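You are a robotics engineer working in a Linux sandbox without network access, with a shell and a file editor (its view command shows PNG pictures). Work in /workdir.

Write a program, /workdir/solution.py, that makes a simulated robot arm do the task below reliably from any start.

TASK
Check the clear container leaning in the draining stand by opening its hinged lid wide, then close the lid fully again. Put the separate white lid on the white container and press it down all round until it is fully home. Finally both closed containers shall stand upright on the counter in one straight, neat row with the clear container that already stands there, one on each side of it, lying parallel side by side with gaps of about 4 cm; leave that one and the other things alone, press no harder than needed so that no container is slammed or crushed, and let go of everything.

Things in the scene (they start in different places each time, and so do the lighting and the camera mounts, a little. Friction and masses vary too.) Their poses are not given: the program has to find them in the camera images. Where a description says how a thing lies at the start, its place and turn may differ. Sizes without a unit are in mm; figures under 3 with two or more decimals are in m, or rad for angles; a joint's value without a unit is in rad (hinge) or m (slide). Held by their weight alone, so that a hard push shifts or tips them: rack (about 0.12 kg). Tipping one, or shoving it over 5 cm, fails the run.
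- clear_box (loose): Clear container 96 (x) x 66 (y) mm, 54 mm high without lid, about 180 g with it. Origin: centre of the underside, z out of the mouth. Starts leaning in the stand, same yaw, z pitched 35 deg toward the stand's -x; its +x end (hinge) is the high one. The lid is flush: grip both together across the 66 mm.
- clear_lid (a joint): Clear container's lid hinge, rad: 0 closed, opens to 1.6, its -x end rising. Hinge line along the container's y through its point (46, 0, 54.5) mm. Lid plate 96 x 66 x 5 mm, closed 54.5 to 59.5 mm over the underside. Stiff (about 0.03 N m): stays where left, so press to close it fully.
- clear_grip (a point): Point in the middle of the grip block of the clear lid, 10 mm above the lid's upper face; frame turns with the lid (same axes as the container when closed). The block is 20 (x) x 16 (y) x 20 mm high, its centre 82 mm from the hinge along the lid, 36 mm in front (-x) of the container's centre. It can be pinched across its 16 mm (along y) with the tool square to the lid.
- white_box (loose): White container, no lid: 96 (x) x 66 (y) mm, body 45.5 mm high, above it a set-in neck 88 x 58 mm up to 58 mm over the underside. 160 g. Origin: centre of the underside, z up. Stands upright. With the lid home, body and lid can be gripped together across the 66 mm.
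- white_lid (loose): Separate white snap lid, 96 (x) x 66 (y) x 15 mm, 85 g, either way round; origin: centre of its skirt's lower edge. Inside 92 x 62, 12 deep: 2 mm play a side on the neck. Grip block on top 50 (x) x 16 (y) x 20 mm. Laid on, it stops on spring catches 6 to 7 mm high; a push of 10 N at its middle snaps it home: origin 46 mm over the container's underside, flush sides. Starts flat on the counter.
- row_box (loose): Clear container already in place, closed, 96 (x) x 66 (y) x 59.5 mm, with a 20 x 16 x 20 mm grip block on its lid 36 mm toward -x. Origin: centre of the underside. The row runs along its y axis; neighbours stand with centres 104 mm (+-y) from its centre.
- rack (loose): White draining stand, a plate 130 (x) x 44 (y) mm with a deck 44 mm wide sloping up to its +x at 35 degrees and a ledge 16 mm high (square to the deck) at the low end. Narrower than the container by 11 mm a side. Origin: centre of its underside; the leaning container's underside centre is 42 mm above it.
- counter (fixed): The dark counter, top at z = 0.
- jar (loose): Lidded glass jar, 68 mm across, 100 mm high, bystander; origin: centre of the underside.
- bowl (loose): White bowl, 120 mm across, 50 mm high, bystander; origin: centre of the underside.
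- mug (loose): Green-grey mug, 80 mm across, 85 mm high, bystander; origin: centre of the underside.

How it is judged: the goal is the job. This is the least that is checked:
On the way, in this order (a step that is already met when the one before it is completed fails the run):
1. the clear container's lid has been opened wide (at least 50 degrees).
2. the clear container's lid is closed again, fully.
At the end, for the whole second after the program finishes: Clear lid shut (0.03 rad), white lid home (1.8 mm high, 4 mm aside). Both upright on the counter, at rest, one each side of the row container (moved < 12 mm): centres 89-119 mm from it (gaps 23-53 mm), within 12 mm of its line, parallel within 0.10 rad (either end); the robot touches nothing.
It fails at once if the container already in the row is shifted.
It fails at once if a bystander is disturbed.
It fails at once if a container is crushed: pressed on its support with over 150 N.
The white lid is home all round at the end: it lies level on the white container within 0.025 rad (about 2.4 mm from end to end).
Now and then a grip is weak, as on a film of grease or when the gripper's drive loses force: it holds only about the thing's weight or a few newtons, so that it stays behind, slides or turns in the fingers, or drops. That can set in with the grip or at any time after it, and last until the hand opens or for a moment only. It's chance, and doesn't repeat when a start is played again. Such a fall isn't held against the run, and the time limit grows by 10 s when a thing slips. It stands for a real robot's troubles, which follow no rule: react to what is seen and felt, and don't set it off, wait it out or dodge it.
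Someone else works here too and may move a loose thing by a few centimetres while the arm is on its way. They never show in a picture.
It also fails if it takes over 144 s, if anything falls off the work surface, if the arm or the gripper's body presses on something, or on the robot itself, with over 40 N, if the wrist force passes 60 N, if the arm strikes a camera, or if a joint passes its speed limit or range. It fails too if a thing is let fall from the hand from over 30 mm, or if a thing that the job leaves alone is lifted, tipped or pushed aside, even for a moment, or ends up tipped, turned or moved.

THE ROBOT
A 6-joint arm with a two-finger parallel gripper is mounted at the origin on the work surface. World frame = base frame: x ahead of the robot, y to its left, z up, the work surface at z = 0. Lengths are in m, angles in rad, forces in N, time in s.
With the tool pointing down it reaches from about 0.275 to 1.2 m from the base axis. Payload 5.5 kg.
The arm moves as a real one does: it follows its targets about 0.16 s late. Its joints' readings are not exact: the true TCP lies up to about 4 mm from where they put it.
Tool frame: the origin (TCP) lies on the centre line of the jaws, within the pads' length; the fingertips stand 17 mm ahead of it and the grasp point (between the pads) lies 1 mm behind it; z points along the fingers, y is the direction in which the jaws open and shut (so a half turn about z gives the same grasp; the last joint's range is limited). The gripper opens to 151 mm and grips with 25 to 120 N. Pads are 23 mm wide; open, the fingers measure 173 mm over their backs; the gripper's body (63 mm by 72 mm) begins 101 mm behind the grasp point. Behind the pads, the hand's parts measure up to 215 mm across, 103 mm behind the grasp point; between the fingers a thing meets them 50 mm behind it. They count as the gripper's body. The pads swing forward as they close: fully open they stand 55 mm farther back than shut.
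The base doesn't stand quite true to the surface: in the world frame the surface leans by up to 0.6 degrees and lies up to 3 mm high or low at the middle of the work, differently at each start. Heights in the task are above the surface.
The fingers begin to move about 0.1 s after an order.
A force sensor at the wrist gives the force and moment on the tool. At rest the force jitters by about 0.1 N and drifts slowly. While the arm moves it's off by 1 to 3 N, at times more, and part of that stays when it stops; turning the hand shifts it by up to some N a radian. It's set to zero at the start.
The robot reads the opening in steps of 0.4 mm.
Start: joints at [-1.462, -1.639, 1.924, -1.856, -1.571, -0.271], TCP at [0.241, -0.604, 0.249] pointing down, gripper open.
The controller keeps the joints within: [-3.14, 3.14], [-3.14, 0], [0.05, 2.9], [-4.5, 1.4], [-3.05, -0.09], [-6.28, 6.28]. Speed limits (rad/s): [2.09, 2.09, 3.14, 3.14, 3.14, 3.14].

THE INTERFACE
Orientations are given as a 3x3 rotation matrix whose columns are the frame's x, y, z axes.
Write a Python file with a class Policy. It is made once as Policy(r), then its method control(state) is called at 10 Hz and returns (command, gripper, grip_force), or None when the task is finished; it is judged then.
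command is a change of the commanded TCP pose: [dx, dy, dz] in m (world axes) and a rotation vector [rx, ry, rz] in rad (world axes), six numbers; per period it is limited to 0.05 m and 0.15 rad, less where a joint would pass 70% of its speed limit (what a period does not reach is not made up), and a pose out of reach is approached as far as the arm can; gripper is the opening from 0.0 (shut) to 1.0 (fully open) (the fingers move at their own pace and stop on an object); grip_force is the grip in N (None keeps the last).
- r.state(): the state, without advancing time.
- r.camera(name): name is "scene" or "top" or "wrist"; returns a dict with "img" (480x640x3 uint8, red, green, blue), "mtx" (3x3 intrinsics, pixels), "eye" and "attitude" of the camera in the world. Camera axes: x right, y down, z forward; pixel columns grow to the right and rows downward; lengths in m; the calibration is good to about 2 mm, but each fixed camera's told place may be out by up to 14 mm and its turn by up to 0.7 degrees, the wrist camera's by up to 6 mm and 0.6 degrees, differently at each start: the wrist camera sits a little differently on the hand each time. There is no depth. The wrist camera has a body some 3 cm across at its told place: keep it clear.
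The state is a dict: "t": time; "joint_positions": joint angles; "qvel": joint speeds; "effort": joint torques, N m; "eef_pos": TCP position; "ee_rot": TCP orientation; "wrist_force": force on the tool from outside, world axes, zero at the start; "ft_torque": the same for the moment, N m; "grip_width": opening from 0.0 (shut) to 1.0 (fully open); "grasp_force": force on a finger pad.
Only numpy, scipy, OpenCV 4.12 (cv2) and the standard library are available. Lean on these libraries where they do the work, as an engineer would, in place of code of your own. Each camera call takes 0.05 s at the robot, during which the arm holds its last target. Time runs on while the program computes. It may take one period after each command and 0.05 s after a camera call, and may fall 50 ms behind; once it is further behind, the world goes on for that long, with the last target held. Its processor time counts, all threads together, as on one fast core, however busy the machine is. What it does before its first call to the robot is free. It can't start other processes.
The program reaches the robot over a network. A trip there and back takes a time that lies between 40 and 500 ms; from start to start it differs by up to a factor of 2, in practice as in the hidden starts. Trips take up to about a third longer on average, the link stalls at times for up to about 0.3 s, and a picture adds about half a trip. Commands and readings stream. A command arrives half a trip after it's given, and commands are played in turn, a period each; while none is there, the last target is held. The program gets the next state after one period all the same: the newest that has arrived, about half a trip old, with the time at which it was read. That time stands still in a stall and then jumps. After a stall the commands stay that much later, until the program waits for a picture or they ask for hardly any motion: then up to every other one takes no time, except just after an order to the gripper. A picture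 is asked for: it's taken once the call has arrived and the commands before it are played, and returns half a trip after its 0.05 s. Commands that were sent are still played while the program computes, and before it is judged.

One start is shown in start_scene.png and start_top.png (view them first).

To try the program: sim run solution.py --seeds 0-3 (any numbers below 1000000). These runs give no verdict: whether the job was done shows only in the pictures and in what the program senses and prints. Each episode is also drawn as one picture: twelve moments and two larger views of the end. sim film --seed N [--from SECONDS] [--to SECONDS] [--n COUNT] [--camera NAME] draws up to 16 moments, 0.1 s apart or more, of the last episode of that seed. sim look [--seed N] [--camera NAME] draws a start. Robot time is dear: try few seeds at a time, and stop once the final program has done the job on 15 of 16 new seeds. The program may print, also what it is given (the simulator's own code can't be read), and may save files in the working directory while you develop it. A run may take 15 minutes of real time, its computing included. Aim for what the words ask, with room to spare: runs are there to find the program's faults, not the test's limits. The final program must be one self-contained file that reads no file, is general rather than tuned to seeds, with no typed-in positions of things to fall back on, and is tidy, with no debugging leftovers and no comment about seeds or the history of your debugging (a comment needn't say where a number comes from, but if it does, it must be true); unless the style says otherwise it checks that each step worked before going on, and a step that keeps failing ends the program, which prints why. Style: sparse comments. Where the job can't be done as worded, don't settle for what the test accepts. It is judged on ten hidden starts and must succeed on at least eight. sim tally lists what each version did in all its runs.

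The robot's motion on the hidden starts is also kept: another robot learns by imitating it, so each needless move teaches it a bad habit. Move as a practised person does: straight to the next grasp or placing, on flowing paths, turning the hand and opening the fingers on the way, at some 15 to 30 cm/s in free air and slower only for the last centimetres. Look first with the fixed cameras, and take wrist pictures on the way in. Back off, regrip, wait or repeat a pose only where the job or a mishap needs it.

View /workdir/start_scene.png

View /workdir/start_top.png

```bash
cd /workdir; ls -la; sim --help; sim run --help; sim look --help; sim film --help; nproc; python3 -V
```

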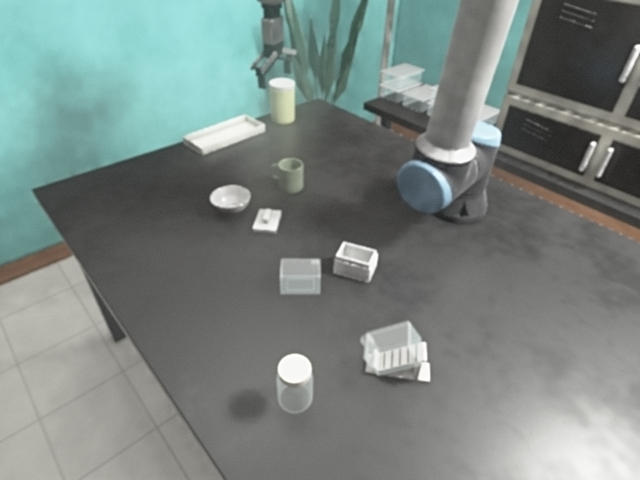

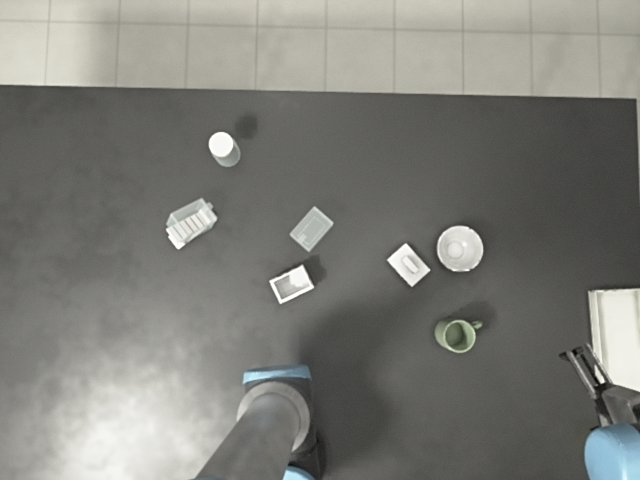

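```text
total 708
drwxr-xr-x  3 agent agent   4096 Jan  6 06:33 .
drwxr-xr-x 23 root  root    4096 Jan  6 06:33 ..
drwxr-xr-x  2 agent agent   4096 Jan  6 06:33 pics
-rw-r--r--  1 agent agent 363557 Jan  1  1970 start_scene.png
-rw-r--r--  1 agent agent 347876 Jan  1  1970 start_top.png
usage: sim [-h] {run,look,film,tally} ...

positional arguments:
  {run,look,film,tally}

options:
  -h, --help            show this help message and exit
usage: sim run [-h] [--seeds SEEDS] [--film] program

positional arguments:
  program

options:
  -h, --help     show this help message and exit
  --seeds SEEDS
  --film
usage: sim look [-h] [--seed SEED] [--camera CAMERA]

options:
  -h, --help       show this help message and exit
  --seed SEED
  --camera CAMERA
usage: sim film [-h] [--seed SEED] [--from START] [--to STOP] [--n N]
                [--camera CAMERA]

options:
  -h, --help       show this help message and exit
  --seed SEED
  --from START
  --to STOP
  --n N
  --camera CAMERA
4
Python 3.13.15
```

```bash
cd /workdir; for s in 0 1 2 3; do sim look --seed $s --camera top; done; sim look --seed 0 --camera wrist;  ls -la pics; sim tally
```

```text
picture: /workdir/pics/look_1.png
picture: /workdir/pics/look_2.png
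picture: /workdir/pics/look_3.png
picture: /workdir/pics/look_4.png
picture: /workdir/pics/look_5.png
total 1728
drwxr-xr-x 2 agent agent   4096 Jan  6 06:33 .
drwxr-xr-x 3 agent agent   4096 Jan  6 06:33 ..
-rw-r--r-- 1 agent agent 340593 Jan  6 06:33 look_1.png
-rw-r--r-- 1 agent agent 349492 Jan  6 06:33 look_2.png
-rw-r--r-- 1 agent agent 348766 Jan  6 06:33 look_3.png
-rw-r--r-- 1 agent agent 343266 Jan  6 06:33 look_4.png
-rw-r--r-- 1 agent agent 367156 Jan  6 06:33 look_5.png
no runs yet
```

```bash
cd /workdir; python3 -c "
import cv2,numpy as np
I=[cv2.imread(f'pics/look_{i}.png') for i in range(1,5)]
cv2.imwrite('m.png',np.vstack([np.hstack(I[:2]),np.hstack(I[2:])]))"
cat > grab.py <<'E'
import numpy as np, pickle, time, os
class Policy:
    def __init__(s,r):
        s.r=r
        d={n:r.camera(n) for n in ('scene','top','wrist')}
        d['state']=r.state()
        print(d['state'])
        for n in ('scene','top','wrist'): print(n,d[n]['mtx'],d[n]['eye'],d[n]['attitude'], d[n].keys())
        os.makedirs('data',exist_ok=True)
        pickle.dump(d,open('data/s_%d.pkl'%(time.time()*1000),'wb'))
    def control(s,st): return None
E
sim run grab.py --seeds 0-1; ls data
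```

View /workdir/m.png

View /workdir/pics/look_5.png

```text
seed 0: ran (2.75 s)
  peaks (forces smoothed over 0.04 s; joint_speed as a share of its limit): {'wrist_N': 0.04, 'joint_speed': 0.0}
  printed:
    {'t': 1.3167, 'joint_positions': array([-1.46200107, -1.63869983,  1.92419938, -1.85629712, -1.57079935,
           -0.27100046]), 'qvel': array([ 0.00048373, -0.00018545,  0.00010418, -0.00074567,  0.00031447,
           -0.00054593]), 'effort': array([-2.00909061e-01, -3.96294005e+01, -4.72904077e+01, -4.54777790e+00,
           -1.24515551e-02, -8.76203205e-03]), 'eef_pos': array([ 0.24097359, -0.60369834,  0.24901083]), 'ee_rot': array([[ 3.70730753e-01, -9.28740388e-01, -2.86793300e-06],
           [-9.28740388e-01, -3.70730753e-01, -1.55810022e-06],
           [ 3.83839641e-07,  3.24120088e-06, -1.00000000e+00]]), 'wrist_force': array([-0.00029277, -0.04636106, -0.07410983]), 'ft_torque': array([ 0.00257069, -0.00130782, -0.00775532]), 'grasp_force': 0.0, 'grip_width': 0.9999469496021222}
    scene [[432.64416087   0.         317.93337955]
     [  0.         432.64416087 234.81774773]
     [  0.           0.           1.        ]] [1.06046933 0.54759126 0.83266178] [[-0.75941465  0.43161913 -0.48682063]
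     [ 0.65036178  0.52415304 -0.54981191]
     [ 0.01785918 -0.73414475 -0.67875808]] dict_keys(['img', 'mtx', 'eye', 'attitude'])
    top [[465.78916386   0.         318.1642306 ]
     [  0.         465.78916386 249.07976135]
     [  0.           0.           1.        ]] [ 0.44145443 -0.07375769  1.2332705 ] [[-0.01303088 -0.99525176  0.09645795]
     [-0.99990653  0.0133693   0.00286297]
     [-0.00413895 -0.09641162 -0.99533294]] dict_keys(['img', 'mtx', 'eye', 'attitude'])
    wrist [[433.86468352   0.         316.01622622]
     [  0.         433.86468352 238.85468028]
     [  0.           0.           1.        ]] [ 0.29213279 -0.68001796  0.4552884 ] [[-9.28881031e-01 -3.49755870e-01 -1.21864111e-01]
     [-3.70378072e-01  8.76861651e-01  3.06486097e-01]
     [-3.37346150e-04  3.29824916e-01 -9.44042060e-01]] dict_keys(['img', 'mtx', 'eye', 'attitude'])
seed 1: ran (3.43 s)
  peaks (forces smoothed over 0.04 s; joint_speed as a share of its limit): {'wrist_N': 0.04, 'joint_speed': 0.0}
  printed:
    {'t': 1.8667, 'joint_positions': array([-1.46199997, -1.63870144,  1.92420083, -1.85629845, -1.57079825,
           -0.2710025 ]), 'qvel': array([ 1.48712327e-05,  8.40008310e-04, -6.11198810e-04, -9.07912742e-04,
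           -1.82442661e-04,  4.05311197e-04]), 'effort': array([ 3.20594018e-01, -4.00663446e+01, -4.72198738e+01, -4.52244702e+00,
            1.95314107e-02,  1.36702858e-02]), 'eef_pos': array([ 0.24097463, -0.60369764,  0.24901104]), 'ee_rot': array([[ 3.70733670e-01, -9.28739224e-01, -1.61373159e-06],
           [-9.28739224e-01, -3.70733670e-01, -2.93706747e-06],
           [ 2.12950513e-06,  2.58760563e-06, -1.00000000e+00]]), 'wrist_force': array([-0.14212055,  0.1274889 ,  0.10486234]), 'ft_torque': array([-0.00111883, -0.00147551, -0.00575854]), 'grasp_force': 0.0, 'grip_width': 0.9999469496021222}
    scene [[432.64416087   0.         317.93337955]
     [  0.         432.64416087 234.81774773]
     [  0.           0.           1.        ]] [1.07301381 0.53356478 0.77580961] [[-0.74422435  0.43805082 -0.50422375]
     [ 0.66779832  0.50296505 -0.54869988]
     [ 0.01324849 -0.74507559 -0.66684844]] dict_keys(['img', 'mtx', 'eye', 'attitude'])
    top [[465.78916386   0.         318.1642306 ]
     [  0.         465.78916386 249.07976135]
     [  0.           0.           1.        ]] [ 0.42415967 -0.05261793  1.24622378] [[-0.01987615 -0.99493059  0.09858025]
     [-0.99977493  0.02051032  0.00542367]
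     [-0.00741809 -0.09845026 -0.99511432]] dict_keys(['img', 'mtx', 'eye', 'attitude'])
    wrist [[433.86468352   0.         316.01622622]
     [  0.         433.86468352 238.85468028]
     [  0.           0.           1.        ]] [ 0.29213246 -0.68001894  0.4552982 ] [[-9.28881057e-01 -3.49756186e-01 -1.21863004e-01]
     [-3.70378005e-01  8.76861619e-01  3.06486271e-01]
     [-3.38478428e-04  3.29824667e-01 -9.44042146e-01]] dict_keys(['img', 'mtx', 'eye', 'attitude'])
2 run
s_1799217230644.pkl
s_1799217230834.pkl
```

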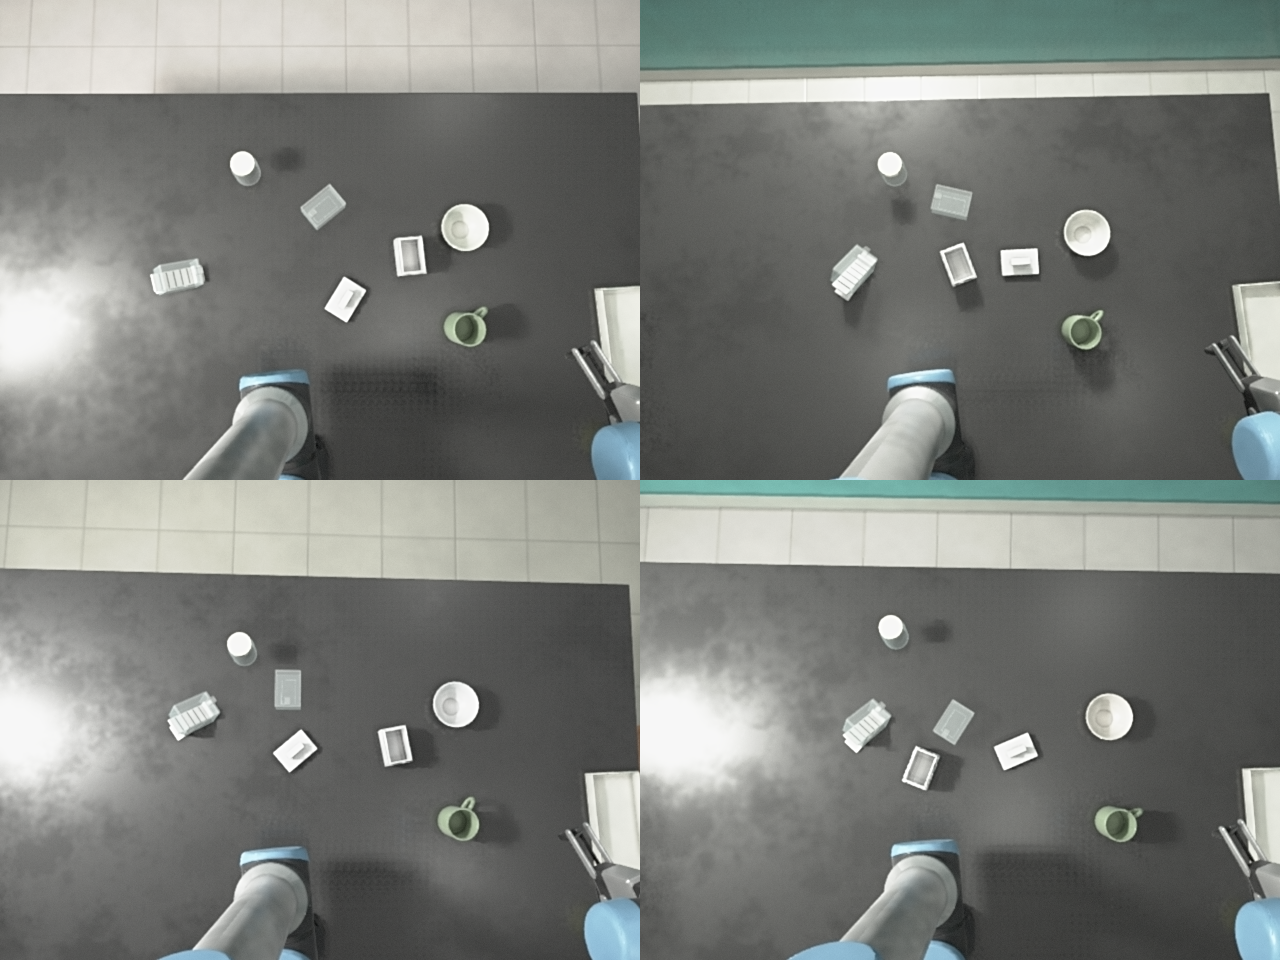

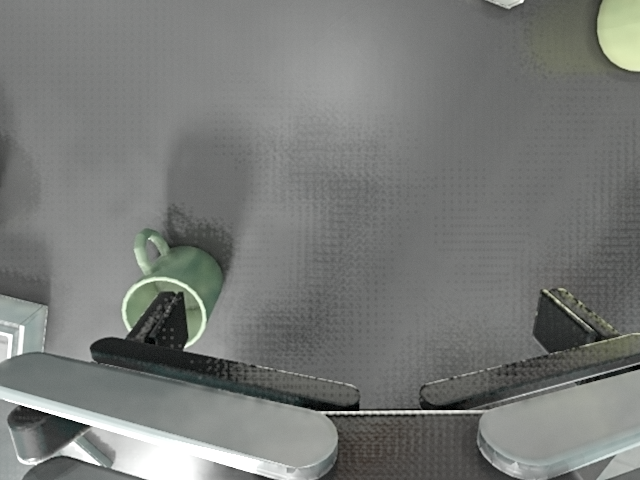

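```bash
cd /workdir; mkdir -p looks; for s in $(seq 0 39); do for c in top scene; do p=$(sim look --seed $s --camera $c | awk '{print $2}'); mv $p looks/${c}_$s.png; done; done; python3 -c "
import cv2,numpy as np
I=[cv2.imread(f'looks/top_{i}.png')[110:390,110:530] for i in range(4,24)]
cv2.imwrite('m.png',np.vstack([np.hstack(I[i:i+4]) for i in range(0,20,4)]))
I=[cv2.resize(cv2.imread(f'looks/top_0.png')[160:340,130:450],None,fx=4,fy=4,interpolation=cv2.INTER_CUBIC),cv2.resize(cv2.imread(f'looks/scene_0.png')[200:420,190:510],None,fx=4,fy=4,interpolation=cv2.INTER_CUBIC)]
cv2.imwrite('m2.png',np.vstack(I))"; sim tally
```

View /workdir/m.png

View /workdir/m2.png

```text
version 1, grab.py: 2 runs, on seeds 0-1; peak wrist force 0 N, highest fall 0 mm, largest shift of a thing to be left alone 0 mm
The program as it stands hasn't run.
```

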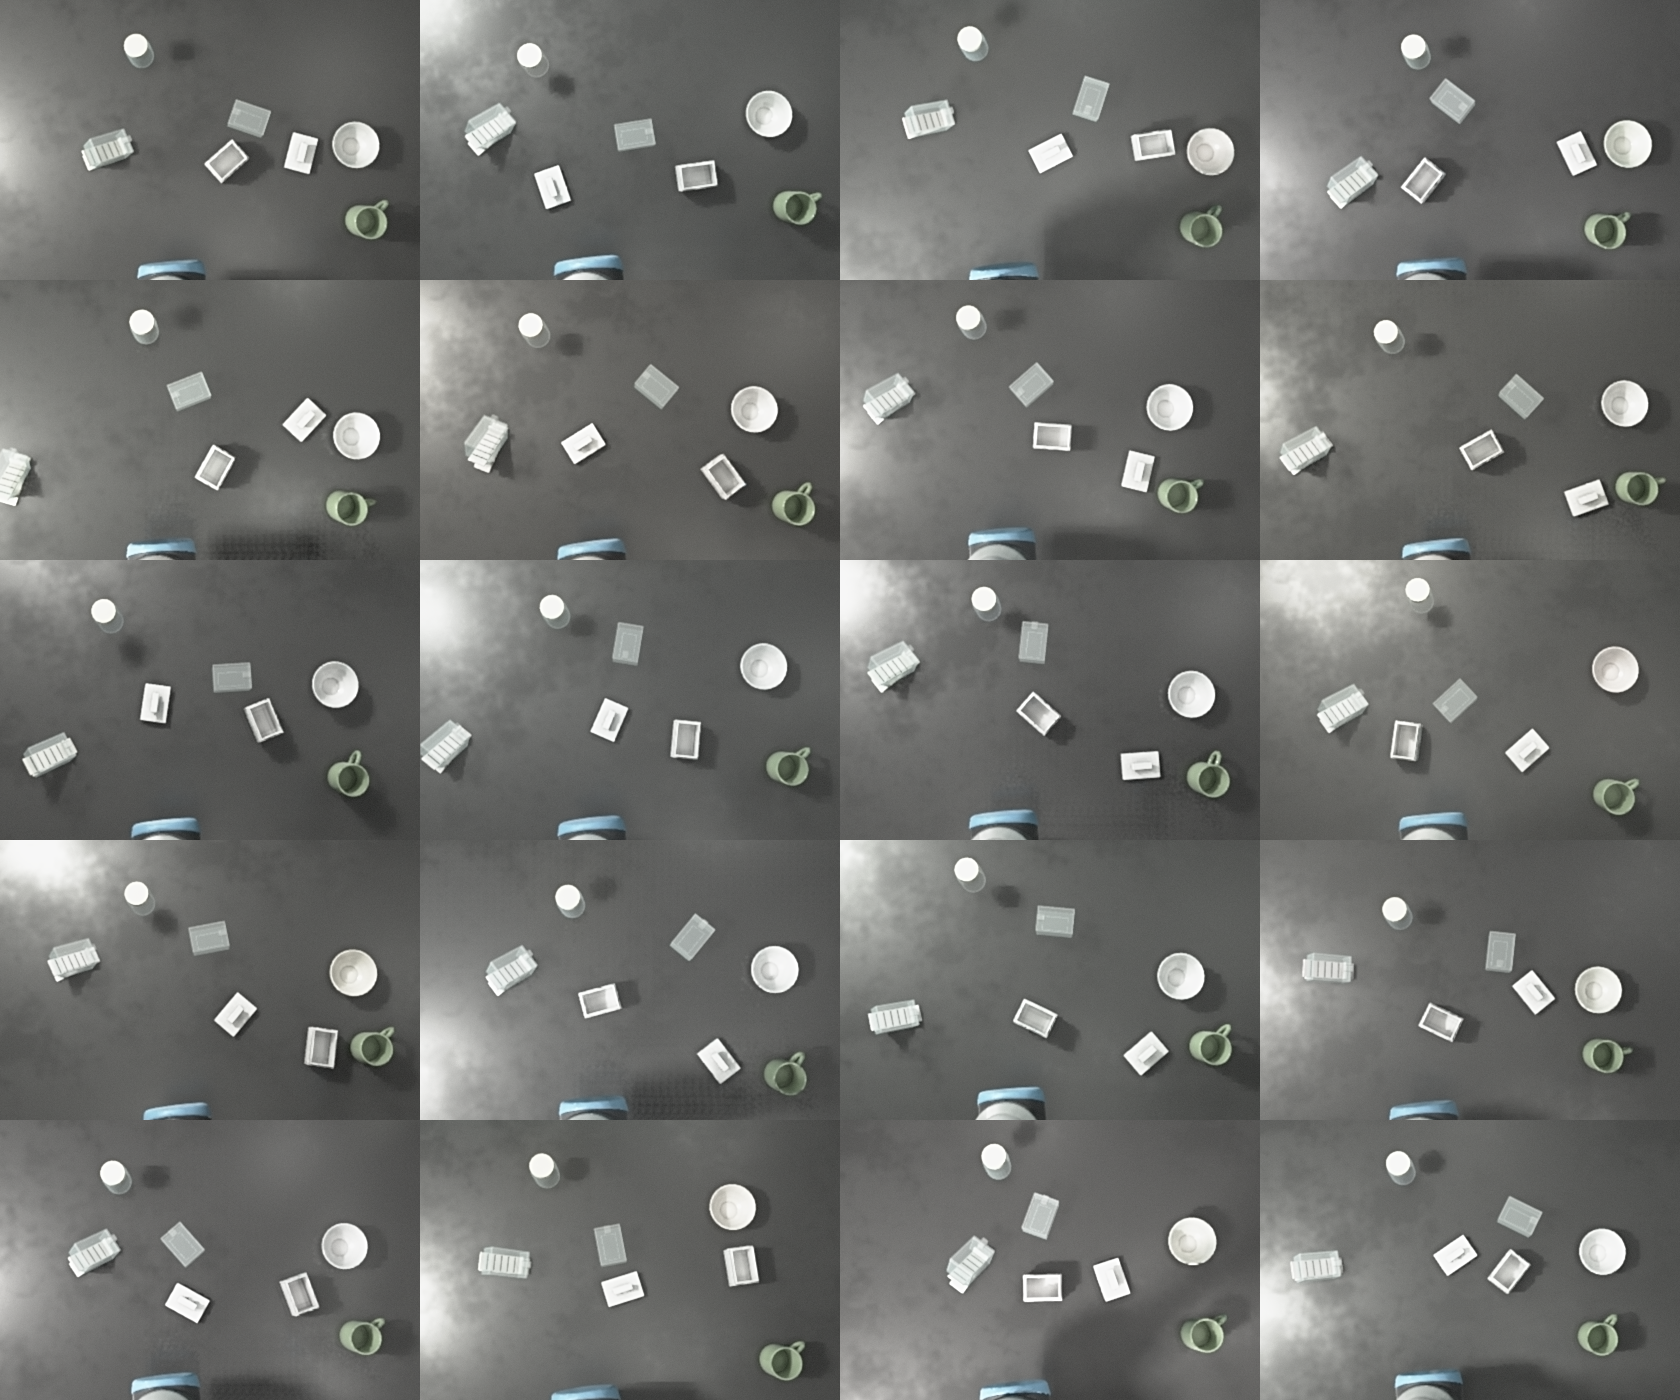

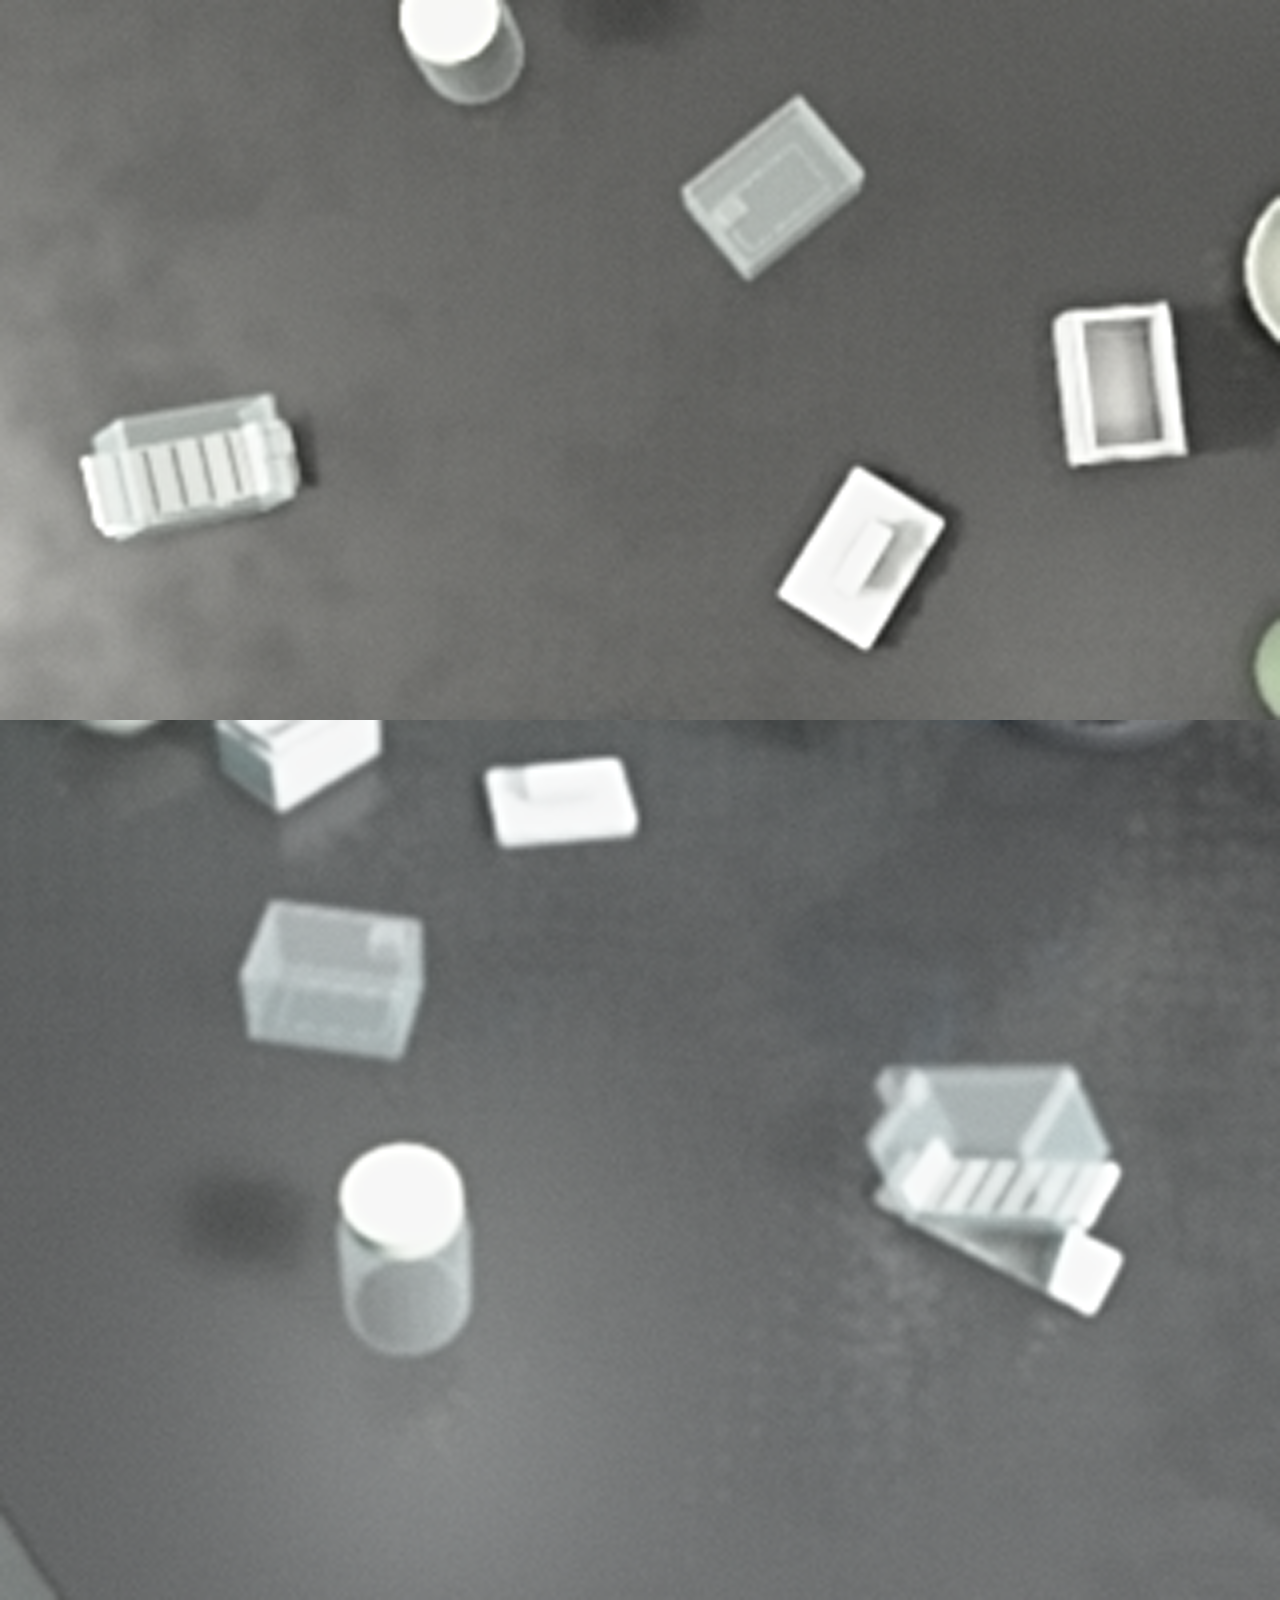

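```bash
cd /workdir; cat > probe.py <<'E'
import numpy as np, pickle, time, os
from scipy.spatial.transform import Rotation as Ro
def down(yaw,tilt=0):
    return Ro.from_euler('z',yaw).as_matrix()@Ro.from_euler('y',tilt).as_matrix()@np.diag([1,-1,-1.])
class Policy:
    def __init__(s,r):
        s.r=r; s.pics=[]; s.log=[]; s.g=1.0
        s.gen=s.run()
    def pic(s,n,tag):
        c=s.r.camera(n); c['tag']=tag; c['state']=s.r.state(); c['cmd']=(s.p.copy(),s.R.copy()); s.pics.append(c); return c
    def control(s,st):
        s.st=st
        if not s.log: s.p=st['eef_pos'].copy(); s.R=st['ee_rot'].copy()
        s.log.append(dict(st,cp=s.p.copy(),g=s.g))
        try: p,R=next(s.gen)
        except StopIteration:
            pickle.dump((s.pics,s.log),open('data/probe.pkl','wb')); return None
        c=np.r_[p-s.p,Ro.from_matrix(R@s.R.T).as_rotvec()]; s.p=np.array(p); s.R=R
        return c,s.g,25
    def go(s,p,R):
        p0,R0=s.p,s.R; rv=Ro.from_matrix(R@R0.T).as_rotvec()
        n=int(max(np.linalg.norm(p-p0)/.02,np.linalg.norm(rv)/.08,4))+1
        for i in range(1,n+1):
            u=(1-np.cos(np.pi*i/n))/2
            yield p0+(p-p0)*u,Ro.from_rotvec(rv*u).as_matrix()@R0
    def wait(s,n):
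        for i in range(n): yield s.p,s.R
    def run(s):
        t=s.pic('top','top'); s.pic('scene','scene'); s.pic('wrist','start')
        def bp(u,v,z):
            d=t['attitude']@np.linalg.solve(t['mtx'],[u,v,1]); return t['eye']+d*(z-t['eye'][2])/d[2]
        def yaw(a,b):
            d=bp(*b,.03)-bp(*a,.03); return np.arctan2(d[1],d[0])
        wb=bp(410,256,.05); wl=bp(345,299,.015); row=bp(323,206,.05); rk=bp(177,277,.06)
        up=lambda h:np.array([0,0,h])
        y=yaw((411,275),(408,237))
        s.g=.65
        yield from s.go(wb+up(.16),down(y)); s.pic('wrist','wb_moving'); yield from s.wait(5); s.pic('wrist','wb_hi')
        yield from s.go(wb+up(.07),down(y)); yield from s.wait(4); s.pic('wrist','wb_lo')
        y=yaw((335,316),(355,283)); s.g=.3
        yield from s.go(wl+up(.12),down(y)); yield from s.wait(4); s.pic('wrist','wl')
        y=yaw((340,194),(307,219))-np.pi; s.g=.45
        y=(y+np.pi)%(2*np.pi)-np.pi
        yield from s.go(row+up(.11),down(y)); yield from s.wait(4); s.pic('wrist','row')
        y=yaw((203,272),(151,280))-np.pi; s.g=.65
        y=(y+np.pi)%(2*np.pi)-np.pi
        R=down(y,.61)
        yield from s.go(rk-R[:,2]*.2,R); yield from s.wait(4); s.pic('wrist','rack_hi')
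        yield from s.go(rk-R[:,2]*.11,R); yield from s.wait(4); s.pic('wrist','rack_lo');s.pic('top','top2'); s.pic('scene','scene2')
        f=bp(260,260,0); R=down(-1.2); s.g=0
        yield from s.go(f+up(.14),R); yield from s.wait(4); s.pic('wrist','shut')
        for g in (0,.44):
            s.g=g
            yield from s.go(f+up(.028),R); yield from s.wait(8); s.pic('wrist','near')
            f0=s.st['wrist_force'][2]
            for i in range(60):
                if s.st['wrist_force'][2]-f0>3: break
                yield s.p-up(.0005),R
            yield from s.wait(6)
            yield from s.go(f+up(.035),R)
E
sim run probe.py --seeds 0; python3 -c "
import pickle,cv2,numpy as np
np.set_printoptions(precision=4,suppress=True,linewidth=200)
P,L=pickle.load(open('data/probe.pkl','rb'))
I=[p['img'][...,::-1] for p in P if p['tag'] in('wb_moving','wb_hi','wb_lo','wl','row','rack_hi','rack_lo','shut','near')]
cv2.imwrite('m.png',np.vstack([np.hstack(I[i:i+3]) for i in (0,3,6)]))
for p in P: print(p['tag'],p['state']['t'],p['eye'],p['state']['eef_pos'],p['cmd'][0],p['state']['ee_rot'].T@(p['eye']-p['state']['eef_pos']))
for l in L[::1]: print('%.2f'%l['t'],l['cp'],l['eef_pos'],l['wrist_force'].round(1),l['g'],round(l['grip_width']*151,1),round(l['grasp_force'],1))
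" > out.txt; head -90 out.txt; tail -130 out.txt
```

View /workdir/m.png

```text
seed 0: stopped at 21.52 s: the force at the wrist passed 60 N (21.52 s)
  peaks (forces smoothed over 0.04 s; joint_speed as a share of its limit): {'wrist_N': 60.13, 'joint_speed': 0.33}
seed 0 drawn, picture: /workdir/pics/film_3_0.png
1 run
Traceback (most recent call last):
  File "<string>", line 4, in <module>
    P,L=pickle.load(open('data/probe.pkl','rb'))
                    ~~~~^^^^^^^^^^^^^^^^^^^^^^^
FileNotFoundError: [Errno 2] No such file or directory: 'data/probe.pkl'
```

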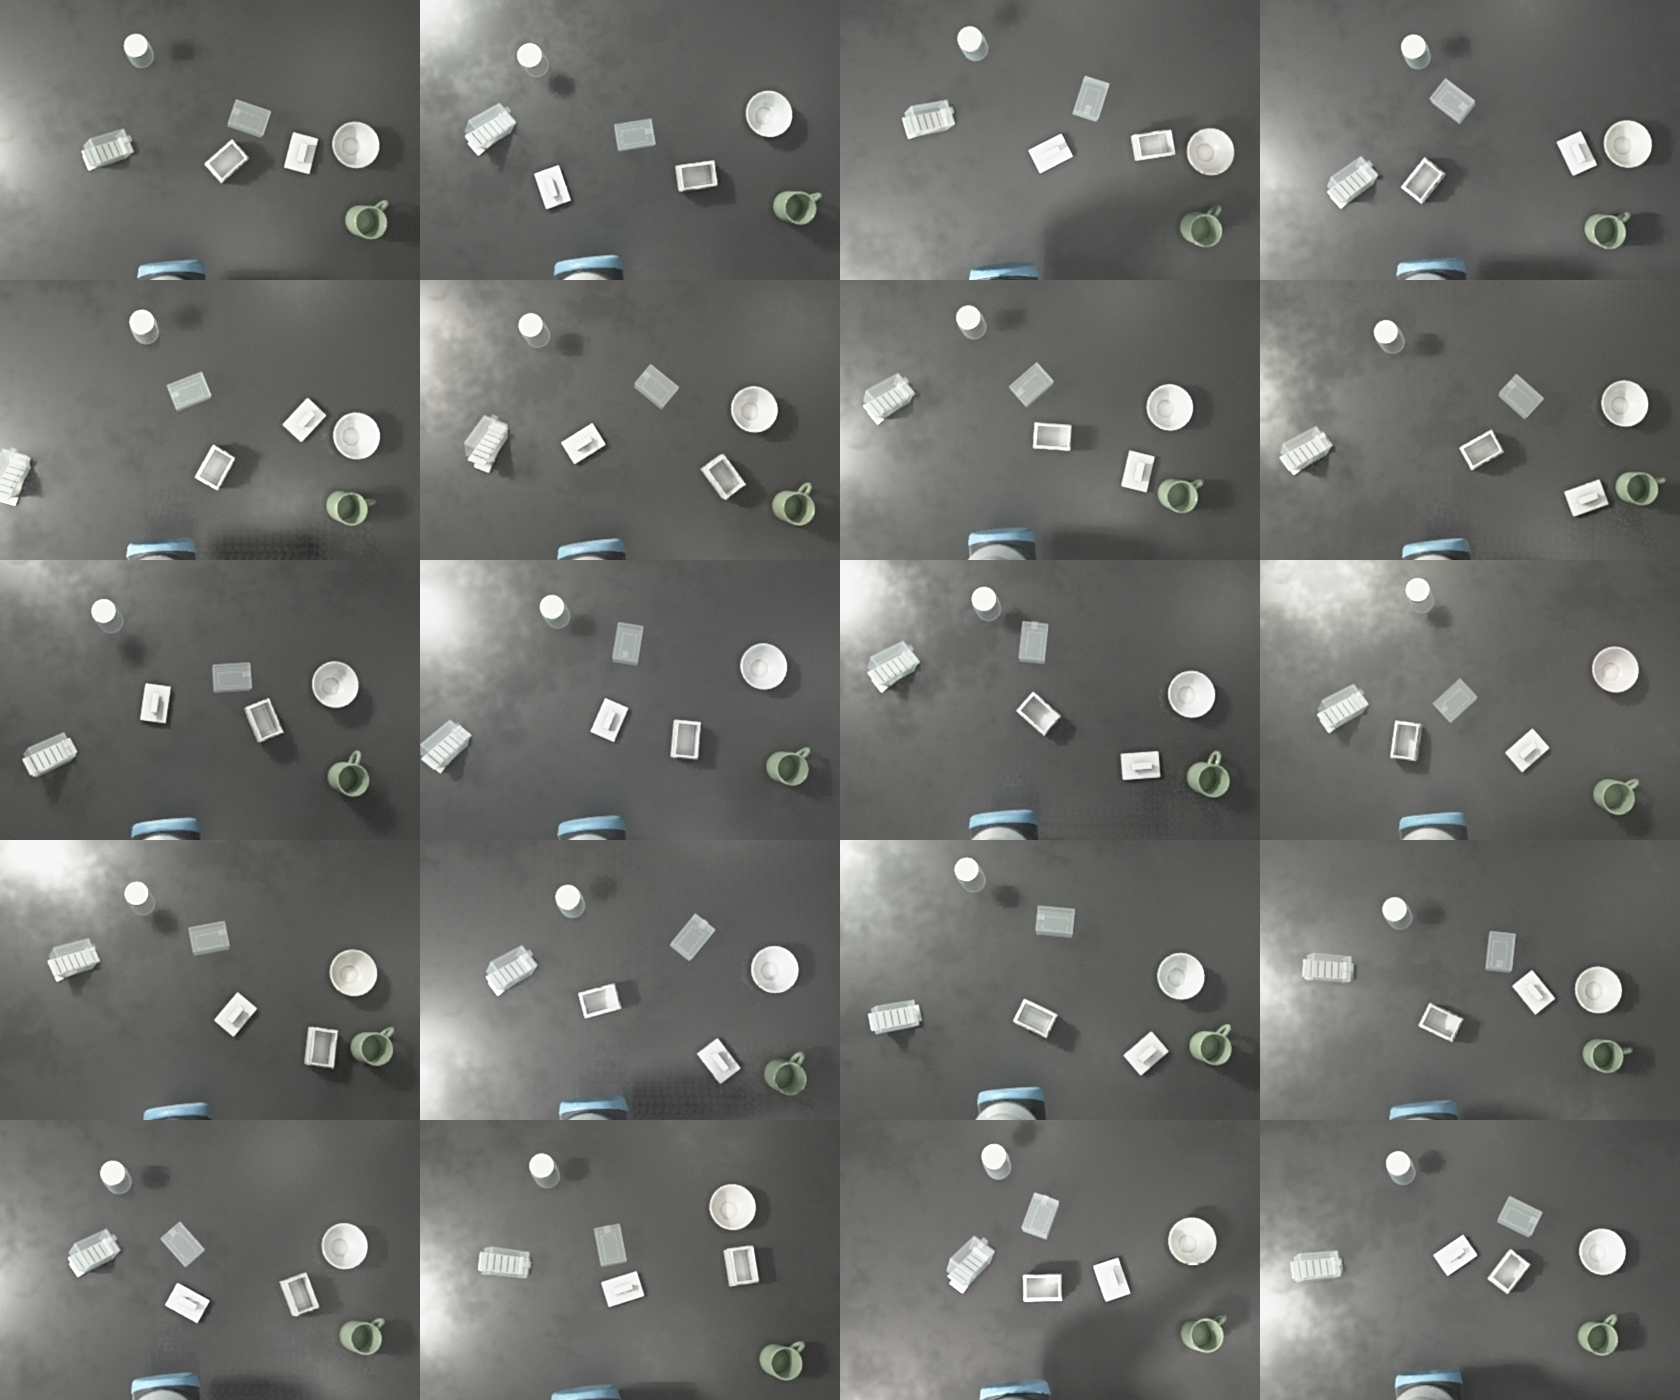

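View /workdir/pics/film_3_0.png

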